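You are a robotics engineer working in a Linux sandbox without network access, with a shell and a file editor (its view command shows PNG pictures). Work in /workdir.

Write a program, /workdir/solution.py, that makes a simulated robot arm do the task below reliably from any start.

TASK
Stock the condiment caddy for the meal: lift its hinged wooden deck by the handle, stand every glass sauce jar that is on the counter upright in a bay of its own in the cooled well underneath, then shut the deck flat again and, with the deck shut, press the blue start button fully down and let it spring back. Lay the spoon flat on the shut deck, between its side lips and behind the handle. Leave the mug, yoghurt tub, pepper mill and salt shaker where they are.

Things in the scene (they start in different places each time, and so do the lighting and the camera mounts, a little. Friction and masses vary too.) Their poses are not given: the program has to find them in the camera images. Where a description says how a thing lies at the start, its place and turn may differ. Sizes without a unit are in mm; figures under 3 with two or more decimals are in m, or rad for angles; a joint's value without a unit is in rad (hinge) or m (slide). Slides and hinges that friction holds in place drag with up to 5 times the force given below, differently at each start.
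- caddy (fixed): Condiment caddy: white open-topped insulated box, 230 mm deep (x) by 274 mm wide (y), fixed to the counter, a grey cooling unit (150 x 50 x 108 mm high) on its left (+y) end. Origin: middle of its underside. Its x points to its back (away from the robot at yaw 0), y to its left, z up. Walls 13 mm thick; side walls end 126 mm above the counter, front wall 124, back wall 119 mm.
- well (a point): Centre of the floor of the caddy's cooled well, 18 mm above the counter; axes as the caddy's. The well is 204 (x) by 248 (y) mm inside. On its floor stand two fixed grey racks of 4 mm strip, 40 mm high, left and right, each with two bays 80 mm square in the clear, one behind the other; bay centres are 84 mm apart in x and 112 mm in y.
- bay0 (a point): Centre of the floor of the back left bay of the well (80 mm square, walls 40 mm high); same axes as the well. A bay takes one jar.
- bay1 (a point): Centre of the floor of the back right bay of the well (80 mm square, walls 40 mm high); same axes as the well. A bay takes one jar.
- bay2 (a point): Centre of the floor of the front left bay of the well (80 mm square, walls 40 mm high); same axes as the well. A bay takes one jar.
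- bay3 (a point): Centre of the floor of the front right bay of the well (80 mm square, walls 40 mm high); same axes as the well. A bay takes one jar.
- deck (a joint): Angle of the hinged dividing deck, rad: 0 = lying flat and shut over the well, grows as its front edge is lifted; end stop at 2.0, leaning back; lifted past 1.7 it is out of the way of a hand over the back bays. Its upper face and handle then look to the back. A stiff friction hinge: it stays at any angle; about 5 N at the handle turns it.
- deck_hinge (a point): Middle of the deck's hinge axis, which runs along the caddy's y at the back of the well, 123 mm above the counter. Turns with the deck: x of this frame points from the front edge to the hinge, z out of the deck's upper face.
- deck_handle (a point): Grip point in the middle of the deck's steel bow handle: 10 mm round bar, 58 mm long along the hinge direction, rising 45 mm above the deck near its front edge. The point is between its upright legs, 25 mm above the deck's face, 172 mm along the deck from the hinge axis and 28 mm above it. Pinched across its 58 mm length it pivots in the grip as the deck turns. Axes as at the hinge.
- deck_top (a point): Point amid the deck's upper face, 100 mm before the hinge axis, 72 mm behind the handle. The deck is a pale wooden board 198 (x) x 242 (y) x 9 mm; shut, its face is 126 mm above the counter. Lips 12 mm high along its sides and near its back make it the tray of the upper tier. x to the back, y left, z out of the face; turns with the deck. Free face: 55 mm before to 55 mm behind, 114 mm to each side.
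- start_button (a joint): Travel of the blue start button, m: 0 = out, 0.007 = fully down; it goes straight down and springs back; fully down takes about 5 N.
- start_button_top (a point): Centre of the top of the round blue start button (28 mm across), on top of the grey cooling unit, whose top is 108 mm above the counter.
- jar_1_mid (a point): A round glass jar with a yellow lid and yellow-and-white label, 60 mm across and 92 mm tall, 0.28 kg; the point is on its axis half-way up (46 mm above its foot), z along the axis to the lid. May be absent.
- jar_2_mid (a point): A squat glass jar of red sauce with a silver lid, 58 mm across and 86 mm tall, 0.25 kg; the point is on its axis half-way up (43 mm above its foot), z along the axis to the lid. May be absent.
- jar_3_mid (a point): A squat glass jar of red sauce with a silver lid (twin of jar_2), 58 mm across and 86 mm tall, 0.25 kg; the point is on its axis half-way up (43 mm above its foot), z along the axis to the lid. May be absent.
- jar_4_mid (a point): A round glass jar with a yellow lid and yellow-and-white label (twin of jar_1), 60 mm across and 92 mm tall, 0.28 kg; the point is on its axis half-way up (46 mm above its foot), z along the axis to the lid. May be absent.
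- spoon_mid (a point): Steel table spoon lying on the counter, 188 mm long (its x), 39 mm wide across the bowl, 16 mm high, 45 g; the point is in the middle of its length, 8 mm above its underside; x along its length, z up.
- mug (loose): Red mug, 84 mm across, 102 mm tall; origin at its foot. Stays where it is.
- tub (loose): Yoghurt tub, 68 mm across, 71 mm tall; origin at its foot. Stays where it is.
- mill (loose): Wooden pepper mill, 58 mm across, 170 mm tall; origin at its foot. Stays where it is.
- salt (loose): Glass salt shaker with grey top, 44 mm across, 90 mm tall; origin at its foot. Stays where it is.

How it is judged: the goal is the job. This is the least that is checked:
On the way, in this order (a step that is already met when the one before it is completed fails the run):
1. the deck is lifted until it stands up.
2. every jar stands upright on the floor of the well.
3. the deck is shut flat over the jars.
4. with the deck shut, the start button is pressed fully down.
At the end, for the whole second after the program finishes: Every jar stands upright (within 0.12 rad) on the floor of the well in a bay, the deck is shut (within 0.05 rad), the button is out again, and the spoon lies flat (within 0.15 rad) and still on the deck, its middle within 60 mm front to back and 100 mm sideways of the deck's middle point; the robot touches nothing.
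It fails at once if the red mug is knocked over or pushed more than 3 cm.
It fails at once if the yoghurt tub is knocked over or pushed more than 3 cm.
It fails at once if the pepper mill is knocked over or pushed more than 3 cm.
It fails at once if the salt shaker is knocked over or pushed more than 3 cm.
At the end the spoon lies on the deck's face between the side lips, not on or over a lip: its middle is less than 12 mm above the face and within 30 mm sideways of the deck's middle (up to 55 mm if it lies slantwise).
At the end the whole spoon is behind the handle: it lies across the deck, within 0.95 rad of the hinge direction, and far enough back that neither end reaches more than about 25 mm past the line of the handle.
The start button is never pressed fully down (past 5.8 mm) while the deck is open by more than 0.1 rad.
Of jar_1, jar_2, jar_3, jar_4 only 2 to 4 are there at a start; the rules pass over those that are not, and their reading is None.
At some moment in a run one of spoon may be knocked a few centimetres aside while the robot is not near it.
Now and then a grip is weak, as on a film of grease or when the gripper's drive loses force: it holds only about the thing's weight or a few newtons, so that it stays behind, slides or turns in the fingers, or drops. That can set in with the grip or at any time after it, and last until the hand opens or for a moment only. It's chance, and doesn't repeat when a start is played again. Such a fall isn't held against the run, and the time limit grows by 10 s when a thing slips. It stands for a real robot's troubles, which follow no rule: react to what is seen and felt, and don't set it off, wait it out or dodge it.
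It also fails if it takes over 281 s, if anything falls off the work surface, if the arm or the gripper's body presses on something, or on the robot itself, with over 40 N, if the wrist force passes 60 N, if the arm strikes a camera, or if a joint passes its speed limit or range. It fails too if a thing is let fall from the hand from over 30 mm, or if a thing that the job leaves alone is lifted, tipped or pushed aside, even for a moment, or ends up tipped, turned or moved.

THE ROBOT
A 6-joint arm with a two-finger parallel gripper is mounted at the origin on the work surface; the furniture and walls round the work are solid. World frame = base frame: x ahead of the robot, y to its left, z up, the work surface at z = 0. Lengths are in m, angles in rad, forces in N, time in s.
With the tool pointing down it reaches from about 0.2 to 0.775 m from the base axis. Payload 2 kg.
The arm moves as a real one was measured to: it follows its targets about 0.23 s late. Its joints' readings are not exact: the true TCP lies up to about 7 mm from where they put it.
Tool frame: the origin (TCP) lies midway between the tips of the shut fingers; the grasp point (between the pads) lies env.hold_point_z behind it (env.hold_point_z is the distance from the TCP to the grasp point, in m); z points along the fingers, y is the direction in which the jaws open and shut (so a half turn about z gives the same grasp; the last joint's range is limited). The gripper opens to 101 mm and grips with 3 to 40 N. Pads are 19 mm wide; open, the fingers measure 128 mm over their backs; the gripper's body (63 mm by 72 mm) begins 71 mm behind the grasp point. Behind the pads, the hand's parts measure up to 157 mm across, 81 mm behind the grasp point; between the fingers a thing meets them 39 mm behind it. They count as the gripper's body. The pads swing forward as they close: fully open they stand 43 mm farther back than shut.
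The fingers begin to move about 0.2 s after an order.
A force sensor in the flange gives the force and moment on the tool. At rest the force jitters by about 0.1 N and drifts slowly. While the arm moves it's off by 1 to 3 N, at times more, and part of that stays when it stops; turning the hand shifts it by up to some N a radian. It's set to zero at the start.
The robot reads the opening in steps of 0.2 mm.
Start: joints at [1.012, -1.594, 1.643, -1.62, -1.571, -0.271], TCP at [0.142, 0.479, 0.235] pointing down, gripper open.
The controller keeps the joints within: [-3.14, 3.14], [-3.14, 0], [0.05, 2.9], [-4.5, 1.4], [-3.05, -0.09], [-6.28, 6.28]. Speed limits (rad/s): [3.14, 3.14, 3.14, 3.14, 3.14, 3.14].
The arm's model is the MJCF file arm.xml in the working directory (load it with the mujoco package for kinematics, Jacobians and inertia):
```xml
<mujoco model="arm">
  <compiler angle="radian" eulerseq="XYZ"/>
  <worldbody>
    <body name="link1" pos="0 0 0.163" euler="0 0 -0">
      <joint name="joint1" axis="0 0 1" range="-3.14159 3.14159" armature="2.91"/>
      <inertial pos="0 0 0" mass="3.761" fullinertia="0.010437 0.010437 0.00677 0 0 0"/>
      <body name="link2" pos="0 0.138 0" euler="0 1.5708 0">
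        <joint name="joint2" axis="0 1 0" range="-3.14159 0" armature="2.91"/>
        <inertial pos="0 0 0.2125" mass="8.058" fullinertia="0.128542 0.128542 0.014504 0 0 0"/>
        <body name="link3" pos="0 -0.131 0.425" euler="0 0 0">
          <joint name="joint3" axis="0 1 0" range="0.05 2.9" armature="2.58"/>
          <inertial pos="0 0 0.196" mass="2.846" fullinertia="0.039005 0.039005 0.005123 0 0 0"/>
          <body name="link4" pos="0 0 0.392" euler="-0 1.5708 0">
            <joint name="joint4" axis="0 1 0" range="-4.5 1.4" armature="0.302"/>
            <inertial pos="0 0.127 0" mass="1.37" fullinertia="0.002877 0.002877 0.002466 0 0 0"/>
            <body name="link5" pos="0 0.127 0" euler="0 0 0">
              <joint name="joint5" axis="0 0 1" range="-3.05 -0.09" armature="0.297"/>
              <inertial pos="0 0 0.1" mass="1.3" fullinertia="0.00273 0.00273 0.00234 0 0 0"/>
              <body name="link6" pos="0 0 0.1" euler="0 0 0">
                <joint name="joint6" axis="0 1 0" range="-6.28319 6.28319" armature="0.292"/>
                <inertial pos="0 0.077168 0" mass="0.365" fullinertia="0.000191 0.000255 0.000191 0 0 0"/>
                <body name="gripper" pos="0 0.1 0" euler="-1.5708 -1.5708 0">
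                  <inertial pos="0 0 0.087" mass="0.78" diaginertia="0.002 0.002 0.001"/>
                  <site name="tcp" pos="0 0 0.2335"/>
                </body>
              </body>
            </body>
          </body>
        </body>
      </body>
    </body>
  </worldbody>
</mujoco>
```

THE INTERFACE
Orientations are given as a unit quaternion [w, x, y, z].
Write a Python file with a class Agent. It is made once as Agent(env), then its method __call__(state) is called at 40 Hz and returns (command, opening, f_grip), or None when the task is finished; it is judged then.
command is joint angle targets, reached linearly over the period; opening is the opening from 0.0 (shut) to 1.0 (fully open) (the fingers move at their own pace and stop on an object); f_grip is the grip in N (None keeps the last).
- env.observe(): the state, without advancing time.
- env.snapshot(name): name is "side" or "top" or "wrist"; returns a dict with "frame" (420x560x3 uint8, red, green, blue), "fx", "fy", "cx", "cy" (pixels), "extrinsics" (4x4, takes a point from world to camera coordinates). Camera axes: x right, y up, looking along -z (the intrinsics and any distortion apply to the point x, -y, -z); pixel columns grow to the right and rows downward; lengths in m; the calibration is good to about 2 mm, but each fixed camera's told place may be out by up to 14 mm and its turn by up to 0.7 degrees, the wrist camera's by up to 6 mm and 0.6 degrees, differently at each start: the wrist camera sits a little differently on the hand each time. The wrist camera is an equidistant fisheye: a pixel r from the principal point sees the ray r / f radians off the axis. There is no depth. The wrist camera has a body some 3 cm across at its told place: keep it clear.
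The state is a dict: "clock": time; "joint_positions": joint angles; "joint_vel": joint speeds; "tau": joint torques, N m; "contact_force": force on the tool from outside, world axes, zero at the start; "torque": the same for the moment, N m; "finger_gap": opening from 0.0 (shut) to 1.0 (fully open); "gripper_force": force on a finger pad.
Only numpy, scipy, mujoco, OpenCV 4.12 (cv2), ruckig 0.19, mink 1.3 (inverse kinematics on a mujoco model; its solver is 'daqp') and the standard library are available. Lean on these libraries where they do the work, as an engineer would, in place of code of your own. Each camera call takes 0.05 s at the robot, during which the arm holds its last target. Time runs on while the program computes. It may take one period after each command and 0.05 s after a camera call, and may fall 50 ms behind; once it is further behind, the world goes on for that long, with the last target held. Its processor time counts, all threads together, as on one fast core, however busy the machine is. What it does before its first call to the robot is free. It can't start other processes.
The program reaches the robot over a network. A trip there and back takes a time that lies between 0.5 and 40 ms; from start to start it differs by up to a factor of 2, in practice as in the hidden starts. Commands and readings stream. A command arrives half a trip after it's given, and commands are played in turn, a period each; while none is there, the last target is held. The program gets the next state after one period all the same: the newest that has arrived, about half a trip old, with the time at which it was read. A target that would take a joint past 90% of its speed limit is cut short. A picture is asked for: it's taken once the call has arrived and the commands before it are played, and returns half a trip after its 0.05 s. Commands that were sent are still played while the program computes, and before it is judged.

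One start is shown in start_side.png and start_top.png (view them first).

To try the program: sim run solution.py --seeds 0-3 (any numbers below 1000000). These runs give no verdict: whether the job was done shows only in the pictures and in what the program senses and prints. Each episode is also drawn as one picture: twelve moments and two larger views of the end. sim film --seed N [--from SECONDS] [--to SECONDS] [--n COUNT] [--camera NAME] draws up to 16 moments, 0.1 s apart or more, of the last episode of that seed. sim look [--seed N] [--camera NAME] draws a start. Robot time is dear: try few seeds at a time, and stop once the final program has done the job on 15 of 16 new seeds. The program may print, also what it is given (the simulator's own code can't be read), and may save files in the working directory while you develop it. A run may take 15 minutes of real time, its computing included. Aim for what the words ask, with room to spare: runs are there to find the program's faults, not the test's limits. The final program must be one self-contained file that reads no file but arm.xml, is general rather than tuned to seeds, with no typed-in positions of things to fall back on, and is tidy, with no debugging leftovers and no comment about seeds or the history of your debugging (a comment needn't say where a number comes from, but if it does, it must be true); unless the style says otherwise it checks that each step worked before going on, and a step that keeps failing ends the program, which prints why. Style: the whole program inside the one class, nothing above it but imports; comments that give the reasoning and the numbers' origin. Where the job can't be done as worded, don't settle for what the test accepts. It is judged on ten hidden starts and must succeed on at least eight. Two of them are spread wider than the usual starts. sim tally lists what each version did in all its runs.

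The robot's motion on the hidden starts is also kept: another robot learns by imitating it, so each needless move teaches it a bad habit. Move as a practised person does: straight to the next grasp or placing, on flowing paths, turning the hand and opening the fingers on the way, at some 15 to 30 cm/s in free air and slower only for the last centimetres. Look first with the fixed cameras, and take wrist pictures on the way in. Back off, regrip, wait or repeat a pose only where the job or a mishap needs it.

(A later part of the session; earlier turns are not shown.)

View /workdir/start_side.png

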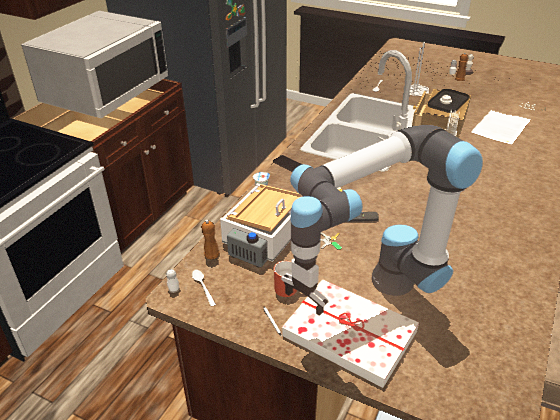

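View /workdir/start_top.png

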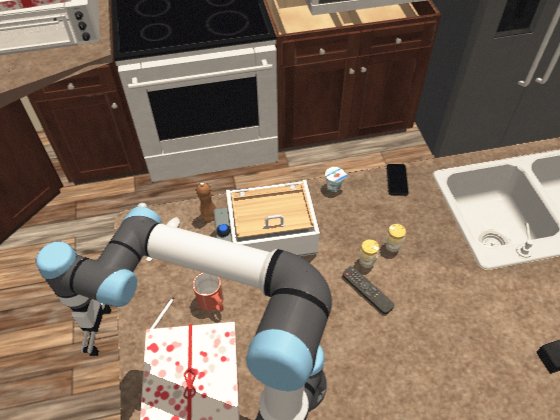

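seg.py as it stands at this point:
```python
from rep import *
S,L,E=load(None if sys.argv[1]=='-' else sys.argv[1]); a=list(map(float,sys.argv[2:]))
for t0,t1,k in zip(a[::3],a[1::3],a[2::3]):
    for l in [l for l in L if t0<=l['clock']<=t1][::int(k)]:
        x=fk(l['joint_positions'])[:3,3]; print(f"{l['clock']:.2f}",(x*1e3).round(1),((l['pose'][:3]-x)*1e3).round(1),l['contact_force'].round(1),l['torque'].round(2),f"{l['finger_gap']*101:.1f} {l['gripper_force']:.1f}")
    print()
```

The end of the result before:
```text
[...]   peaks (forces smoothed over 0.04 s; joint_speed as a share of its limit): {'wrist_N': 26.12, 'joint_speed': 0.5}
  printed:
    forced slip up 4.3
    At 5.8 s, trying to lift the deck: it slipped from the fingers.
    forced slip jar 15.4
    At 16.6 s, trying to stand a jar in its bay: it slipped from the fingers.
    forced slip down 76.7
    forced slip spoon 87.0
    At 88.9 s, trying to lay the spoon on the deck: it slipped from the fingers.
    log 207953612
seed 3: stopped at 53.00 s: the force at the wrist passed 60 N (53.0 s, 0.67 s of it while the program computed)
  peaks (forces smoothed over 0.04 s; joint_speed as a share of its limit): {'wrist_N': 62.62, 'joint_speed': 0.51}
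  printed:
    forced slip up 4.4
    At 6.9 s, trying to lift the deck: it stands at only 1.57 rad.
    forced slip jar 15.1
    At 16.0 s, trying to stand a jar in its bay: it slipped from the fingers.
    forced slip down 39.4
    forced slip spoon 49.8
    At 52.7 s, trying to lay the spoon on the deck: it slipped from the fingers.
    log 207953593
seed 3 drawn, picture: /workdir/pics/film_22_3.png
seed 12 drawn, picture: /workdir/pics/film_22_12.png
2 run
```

```bash
cd /workdir; python rep.py 207953612 | cut -c1-150| grep -v -e see_lid -e fit_caddy; cp p.png p2.png; cp m.png m2.png; python rep.py 207953593 | cut -c1-150| grep -v -e see_lid -e fit_caddy; python seg.py 207953593 51.8 53.2 1 | cut -c1-120; sim film --seed 3 --from 51.5 --to 53 --n 12 --camera wrist
```

View /workdir/p2.png

View /workdir/m2.png

```text
0.50 _calibrate_wrist wrist True
0.78 _spot_jars top [(kind='yellow', at=([ 0.0644, -0.3653]), handled=True), (kind='yellow', at=([ 0.5689, -0.4212]), handled=True), (kind='red', at=(
3.41 _spot_jars wrist [(kind='yellow', at=([ 0.4881, -0.238 ]), handled=False), (kind='yellow', at=([ 0.5708, -0.4257]), handled=False)]
4.26 _close  0.05730848214285715
7.62 _see_deck  0.6719999999999999
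9.70 _close  0.05730848214285715
11.12 _swing_deck  None
11.57 _see_deck  1.7680000000000002
11.79 _spot_bystanders  [[(0.6600000000000006), (-0.25199999999999956), 0.036, 0.071], [(0.3000000000000002), (0.19200000000000084), 0.042, 0.102], [(
11.94 _lift_deck  None
15.38 _close  0.054978869047619054
18.11 _spot_jars wrist [(kind='red', at=([ 0.3405, -0.339 ]), handled=False)]
19.83 _spot_jars wrist [(kind='yellow', at=([ 0.5697, -0.4238]), handled=False), (kind='red', at=([ 0.3613, -0.4435]), handled=False), (kind='red', at
20.86 _spot_fallen wrist [ 0.3415 -0.1875  0.0331  1.8326]
22.61 _spot_fallen wrist [ 0.3395 -0.1895  0.0331  1.8326]
27.68 _feel_down  None
28.16 _close  0.05466825396825397
36.36 _feel_down  0.042401908614112166
40.49 _spot_jars wrist [(kind='yellow', at=([ 0.0647, -0.3645]), handled=False), (kind='red', at=([ 0.3363, -0.3382]), handled=False), (kind='red', at
40.49 _right_jar  None
43.24 _close  0.05808501984126984
47.12 _feel_down  0.0688638550690594
47.56 _stow_jar  None
51.09 _close  0.054978869047619054
55.10 _feel_down  0.08194834222263897
55.52 _stow_jar  None
59.21 _close  0.05808501984126984
63.82 _feel_down  0.06854384847961159
64.25 _stow_jar  None
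68.58 _close  0.05513417658730159
73.51 _feel_down  0.08360241732398888
73.94 _stow_jar  None
76.69 _close  0.05715317460317461
78.72 _swing_deck  None
80.34 _feel_down  0.12067658038613024
80.76 _see_deck  0.0
80.76 _shut_deck  None
83.26 _feel_down  0.12762179335308352
83.36 _press_button  None
83.46 _spot_spoon side [0.4309 0.3984 0.0032 3.3075]
83.46 _find_spoon  [0.4309 0.3984 0.0032 3.3075]
84.81 _spot_spoon wrist [0.436  0.3974 0.0031 3.2956]
85.39 _spot_spoon wrist [0.436  0.3976 0.0032 3.2936]
86.57 _feel_down  None
86.99 _close  0.02981904761904762
90.83 _spot_spoon wrist [0.4567 0.3297 0.0034 3.7027]
90.83 _find_spoon  [0.4567 0.3297 0.0034 3.7027]
91.86 _spot_spoon wrist [0.4558 0.3311 0.0035 3.7015]
92.44 _spot_spoon wrist [0.4557 0.3319 0.0035 3.704 ]
94.02 _feel_down  -0.0023099673378739194
94.44 _close  0.02981904761904762
98.02 _feel_down  0.12697393903283513
99.20 _spot_spoon wrist [0.5264 0.0136 0.1282 4.6156]
99.20 _lay_spoon  None
cpu [0.0296 0.0312 0.0364 0.0694 0.1522 0.1593 0.3908 0.4268]
0.49 _calibrate_wrist wrist True
0.72 _spot_jars top [(kind='yellow', at=([ 0.6169, -0.3648]), handled=True), (kind='red', at=([ 0.4638, -0.3366]), handled=True)]
3.52 _spot_jars wrist [(kind='yellow', at=([ 0.6183, -0.3675]), handled=False), (kind='red', at=([ 0.4648, -0.3378]), handled=False)]
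4.44 _close  0.05730848214285715
6.49 _swing_deck  None
6.92 _see_deck  1.57
7.97 _see_deck  1.416
10.14 _close  0.05715317460317461
10.84 _swing_deck  None
11.27 _see_deck  1.7620000000000002
11.52 _spot_bystanders  [[(0.6570000000000005), (-0.23399999999999954), 0.036, 0.071], [(0.33000000000000024), (0.24000000000000088), 0.042, 0.102], [
11.67 _lift_deck  None
15.14 _close  0.05808501984126984
17.37 _spot_jars wrist []
18.99 _spot_jars wrist [(kind='yellow', at=([ 0.6166, -0.3662]), handled=False)]
20.01 _spot_fallen wrist None
22.26 _spot_jars wrist [(kind='yellow', at=([ 0.6174, -0.367 ]), handled=False), (kind='red', at=([ 0.4638, -0.3373]), handled=False)]
25.16 _close  0.05808501984126984
28.77 _feel_down  0.06846978692614256
29.20 _stow_jar  None
32.46 _close  0.05513417658730159
36.19 _feel_down  0.08187521261920158
36.83 _spot_jars top [(kind='yellow', at=([ 0.5774, -0.0811]), handled=False)]
36.83 _stow_jar  None
39.41 _close  0.05730848214285715
41.43 _swing_deck  None
43.21 _feel_down  0.12043426546902022
43.62 _see_deck  0.006000000000000005
43.62 _shut_deck  None
46.10 _feel_down  0.12746735700870668
46.20 _press_button  None
46.30 _spot_spoon side [0.5203 0.3498 0.0031 1.1681]
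46.30 _find_spoon  [0.5203 0.3498 0.0031 1.1681]
47.63 _spot_spoon wrist [0.5233 0.3459 0.0037 1.1665]
48.22 _spot_spoon wrist [0.5233 0.3465 0.0035 1.1673]
49.39 _feel_down  None
49.82 _close  0.02966374007936508
cpu [0.0196 0.0217 0.0276 0.0302 0.0305 0.0716 0.4103 0.4222]
51.82 [523.5 134.8 203.1] [ -2.1 -72.1  -0.1] [-1.7 -2.3  0.2] [-0.03  0.02 -0.01] 29.7 18.0
51.84 [523.4 128.  203.1] [ -2.1 -72.1  -0.1] [-1.2 -1.7 -0.4] [-0.03  0.03 -0.01] 29.7 18.0
51.87 [523.3 121.3 203.1] [ -2.1 -72.1  -0.1] [-2.  -2.1  0.6] [-0.04  0.03 -0.01] 29.7 18.0
51.89 [523.3 114.6 203.1] [ -2.1 -72.2  -0.1] [-2.1 -2.7 -0.2] [-0.05  0.02 -0.01] 29.7 18.0
51.92 [523.2 107.8 203.1] [ -2.1 -72.2  -0.1] [-0.4 -2.8  0.3] [-0.05  0.01 -0.  ] 29.7 18.0
51.94 [523.1 101.1 203.1] [ -2.1 -72.1  -0.1] [-1.3 -3.2 -0.2] [-0.05  0.02 -0.01] 29.7 18.0
51.97 [523.   94.4 203.1] [ -2.1 -71.9  -0.1] [-1.8 -3.9 -0.3] [-0.04  0.03 -0.02] 29.7 18.0
51.99 [522.9  87.6 203.1] [ -2.1 -71.5  -0.1] [-2.  -1.9 -0.7] [-0.04  0.01 -0.01] 29.7 18.0
52.02 [522.8  80.9 203.1] [ -2.1 -70.7  -0.1] [-3.  -2.5  0.2] [-0.04  0.02 -0.  ] 29.7 18.0
52.04 [522.7  74.2 203. ] [ -2.1 -69.4  -0.1] [-1.3 -2.1 -0.2] [-0.05  0.02 -0.  ] 29.7 18.0
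52.07 [522.6  67.4 203. ] [ -2.1 -67.5  -0.1] [-2.9 -2.7 -1.9] [-0.05  0.02 -0.01] 29.7 18.0
52.09 [522.5  60.7 203. ] [ -2. -65.  -0.] [-3.8 -2.7 -1.4] [-0.06  0.02 -0.01] 29.7 18.0
52.12 [522.4  54.1 203. ] [ -2.  -61.9  -0.1] [-2.8 -2.4 -1.3] [-0.07  0.01 -0.01] 29.7 18.0
52.14 [522.3  47.5 203. ] [ -1.9 -58.3  -0.2] [-1.7 -2.9 -1.2] [-0.09  0.02 -0.  ] 29.7 18.0
52.17 [522.3  41.1 203. ] [ -1.9 -54.2  -0.5] [-1.7 -3.  -0.6] [-0.11  0.02 -0.01] 29.7 18.0
52.19 [522.2  34.8 203.1] [ -1.8 -49.7  -1.2] [-1.9 -3.5 -0.4] [-0.11  0.02 -0.01] 31.7 0.0
52.22 [522.1  28.8 203. ] [ -1.7 -44.9  -2.3] [-1.6 -4.   0.4] [-0.13  0.02 -0.  ] 34.6 0.0
52.24 [521.9  23.1 203. ] [ -1.6 -39.9  -4. ] [-1.  -3.   0.6] [-0.14  0.02 -0.01] 37.9 0.0
52.27 [521.8  17.8 203. ] [ -1.4 -34.9  -6.2] [-1.9 -3.5 -0.5] [-0.16  0.03 -0.01] 41.0 0.0
52.29 [521.7  12.9 202.9] [ -1.3 -30.1  -8.9] [-0.9 -2.5  0.3] [-0.17  0.02 -0.  ] 43.2 0.0
52.32 [521.5   8.4 202.8] [ -1.2 -25.7 -12. ] [-2.1 -3.1  0.5] [-0.18  0.01 -0.01] 43.6 0.0
52.34 [521.4   4.3 202.6] [ -1.1 -21.6 -15.2] [-2.2 -3.7 -0.1] [-0.19  0.02 -0.  ] 43.6 0.0
52.37 [521.3   0.8 202.2] [ -1.  -18.1 -18.5] [-3.1 -3.4 -0.7] [-0.18  0.02 -0.01] 43.6 0.0
52.39 [521.2  -2.3 201.5] [ -0.8 -15.  -21.6] [-3.1 -2.7 -0.3] [-0.17  0.04 -0.01] 43.6 0.0
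52.42 [521.1  -5.  200.6] [ -0.8 -12.3 -24.4] [-2.9 -2.5 -0.1] [-0.17  0.03 -0.01] 43.6 0.0
52.44 [521.   -7.2 199.5] [ -0.7 -10.1 -27. ] [-2.7 -2.2  0.3] [-0.15  0.03 -0.02] 43.6 0.0
52.47 [521.   -9.1 198. ] [ -0.7  -8.2 -29.3] [-2.2 -3.7 -0.1] [-0.14  0.03 -0.  ] 43.6 0.0
52.49 [520.9 -10.6 196.2] [ -0.6  -6.7 -31.2] [-1.4 -3.   0.6] [-0.12  0.02 -0.01] 41.6 0.0
52.52 [520.9 -11.9 194.1] [ -0.5  -5.4 -32.9] [-2.2 -1.7  0.4] [-0.11  0.02 -0.01] 38.7 0.0
52.54 [520.9 -13.  191.7] [ -0.5  -4.3 -34.2] [-1.9 -1.8  0. ] [-0.11  0.03 -0.01] 35.4 0.0
52.57 [520.8 -13.8 189. ] [ -0.5  -3.5 -35.3] [-1.9 -2.3 -0.4] [-0.1   0.03 -0.01] 32.3 0.0
52.59 [520.8 -14.5 186.2] [ -0.5  -2.8 -36.2] [-2.6 -2.2  0.8] [-0.1   0.03 -0.02] 29.0 0.0
52.62 [520.8 -15.1 183.2] [ -0.4  -2.2 -36.9] [-1.9 -2.4 -0.8] [-0.08  0.02 -0.01] 25.9 0.0
52.64 [520.8 -15.5 180.1] [ -0.4  -1.8 -37.3] [-1.1 -2.4 -0.1] [-0.08  0.03 -0.  ] 22.7 0.0
52.67 [520.8 -15.9 176.8] [ -0.4  -1.4 -37.2] [-1.2 -2.7 -0.5] [-0.08  0.02 -0.01] 19.6 0.0
52.69 [520.8 -16.2 173.5] [ -0.4  -1.1 -36.7] [-0.8 -3.4 -0.3] [-0.07  0.01 -0.  ] 16.3 0.0
52.72 [520.8 -16.4 170.1] [ -0.4  -0.9 -35.5] [-0.8 -2.4  0.2] [-0.07  0.02 -0.01] 13.2 0.0
52.74 [520.8 -16.6 166.6] [ -0.4  -0.7 -33.5] [-1.3 -2.3  0.1] [-0.06  0.02 -0.01] 9.9 0.0
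52.77 [520.8 -16.8 163.1] [ -0.4  -0.5 -30.9] [-0.9 -3.3  0.2] [-0.06  0.02 -0.01] 6.8 0.0
52.79 [520.7 -16.9 159.6] [ -0.4  -0.4 -27.9] [-1.6 -2.3 -0.9] [-0.06  0.02 -0.01] 3.6 0.0
52.82 [520.7 -17.  156.1] [ -0.4  -0.3 -24.8] [-1.4 -2.1 -0.3] [-0.06  0.03 -0.01] 0.8 0.0
52.84 [520.7 -17.1 152.9] [ -0.3  -0.2 -21.7] [-1.  -2.7 -0.7] [-0.05  0.02 -0.01] 0.2 0.0
52.87 [520.6 -17.1 149.8] [ -0.3  -0.2 -18.7] [-1.6 -3.3 -0.8] [-0.06  0.02 -0.01] 0.0 0.0
52.89 [520.6 -17.1 147. ] [ -0.2  -0.1 -15.9] [-1.5 -2.9 -0.1] [-0.05  0.01 -0.01] 0.0 0.0
52.92 [520.5 -17.2 144.4] [ -0.2  -0.1 -13.3] [-1.7 -1.8  0.4] [-0.05  0.02 -0.01] -0.0 0.0
52.94 [520.8 -17.2 142.5] [ -0.5  -0.1 -11.4] [-5.3  0.7 47. ] [1.57 1.29 0.04] 0.2 22.7

picture: /workdir/pics/part_2_3.png
```

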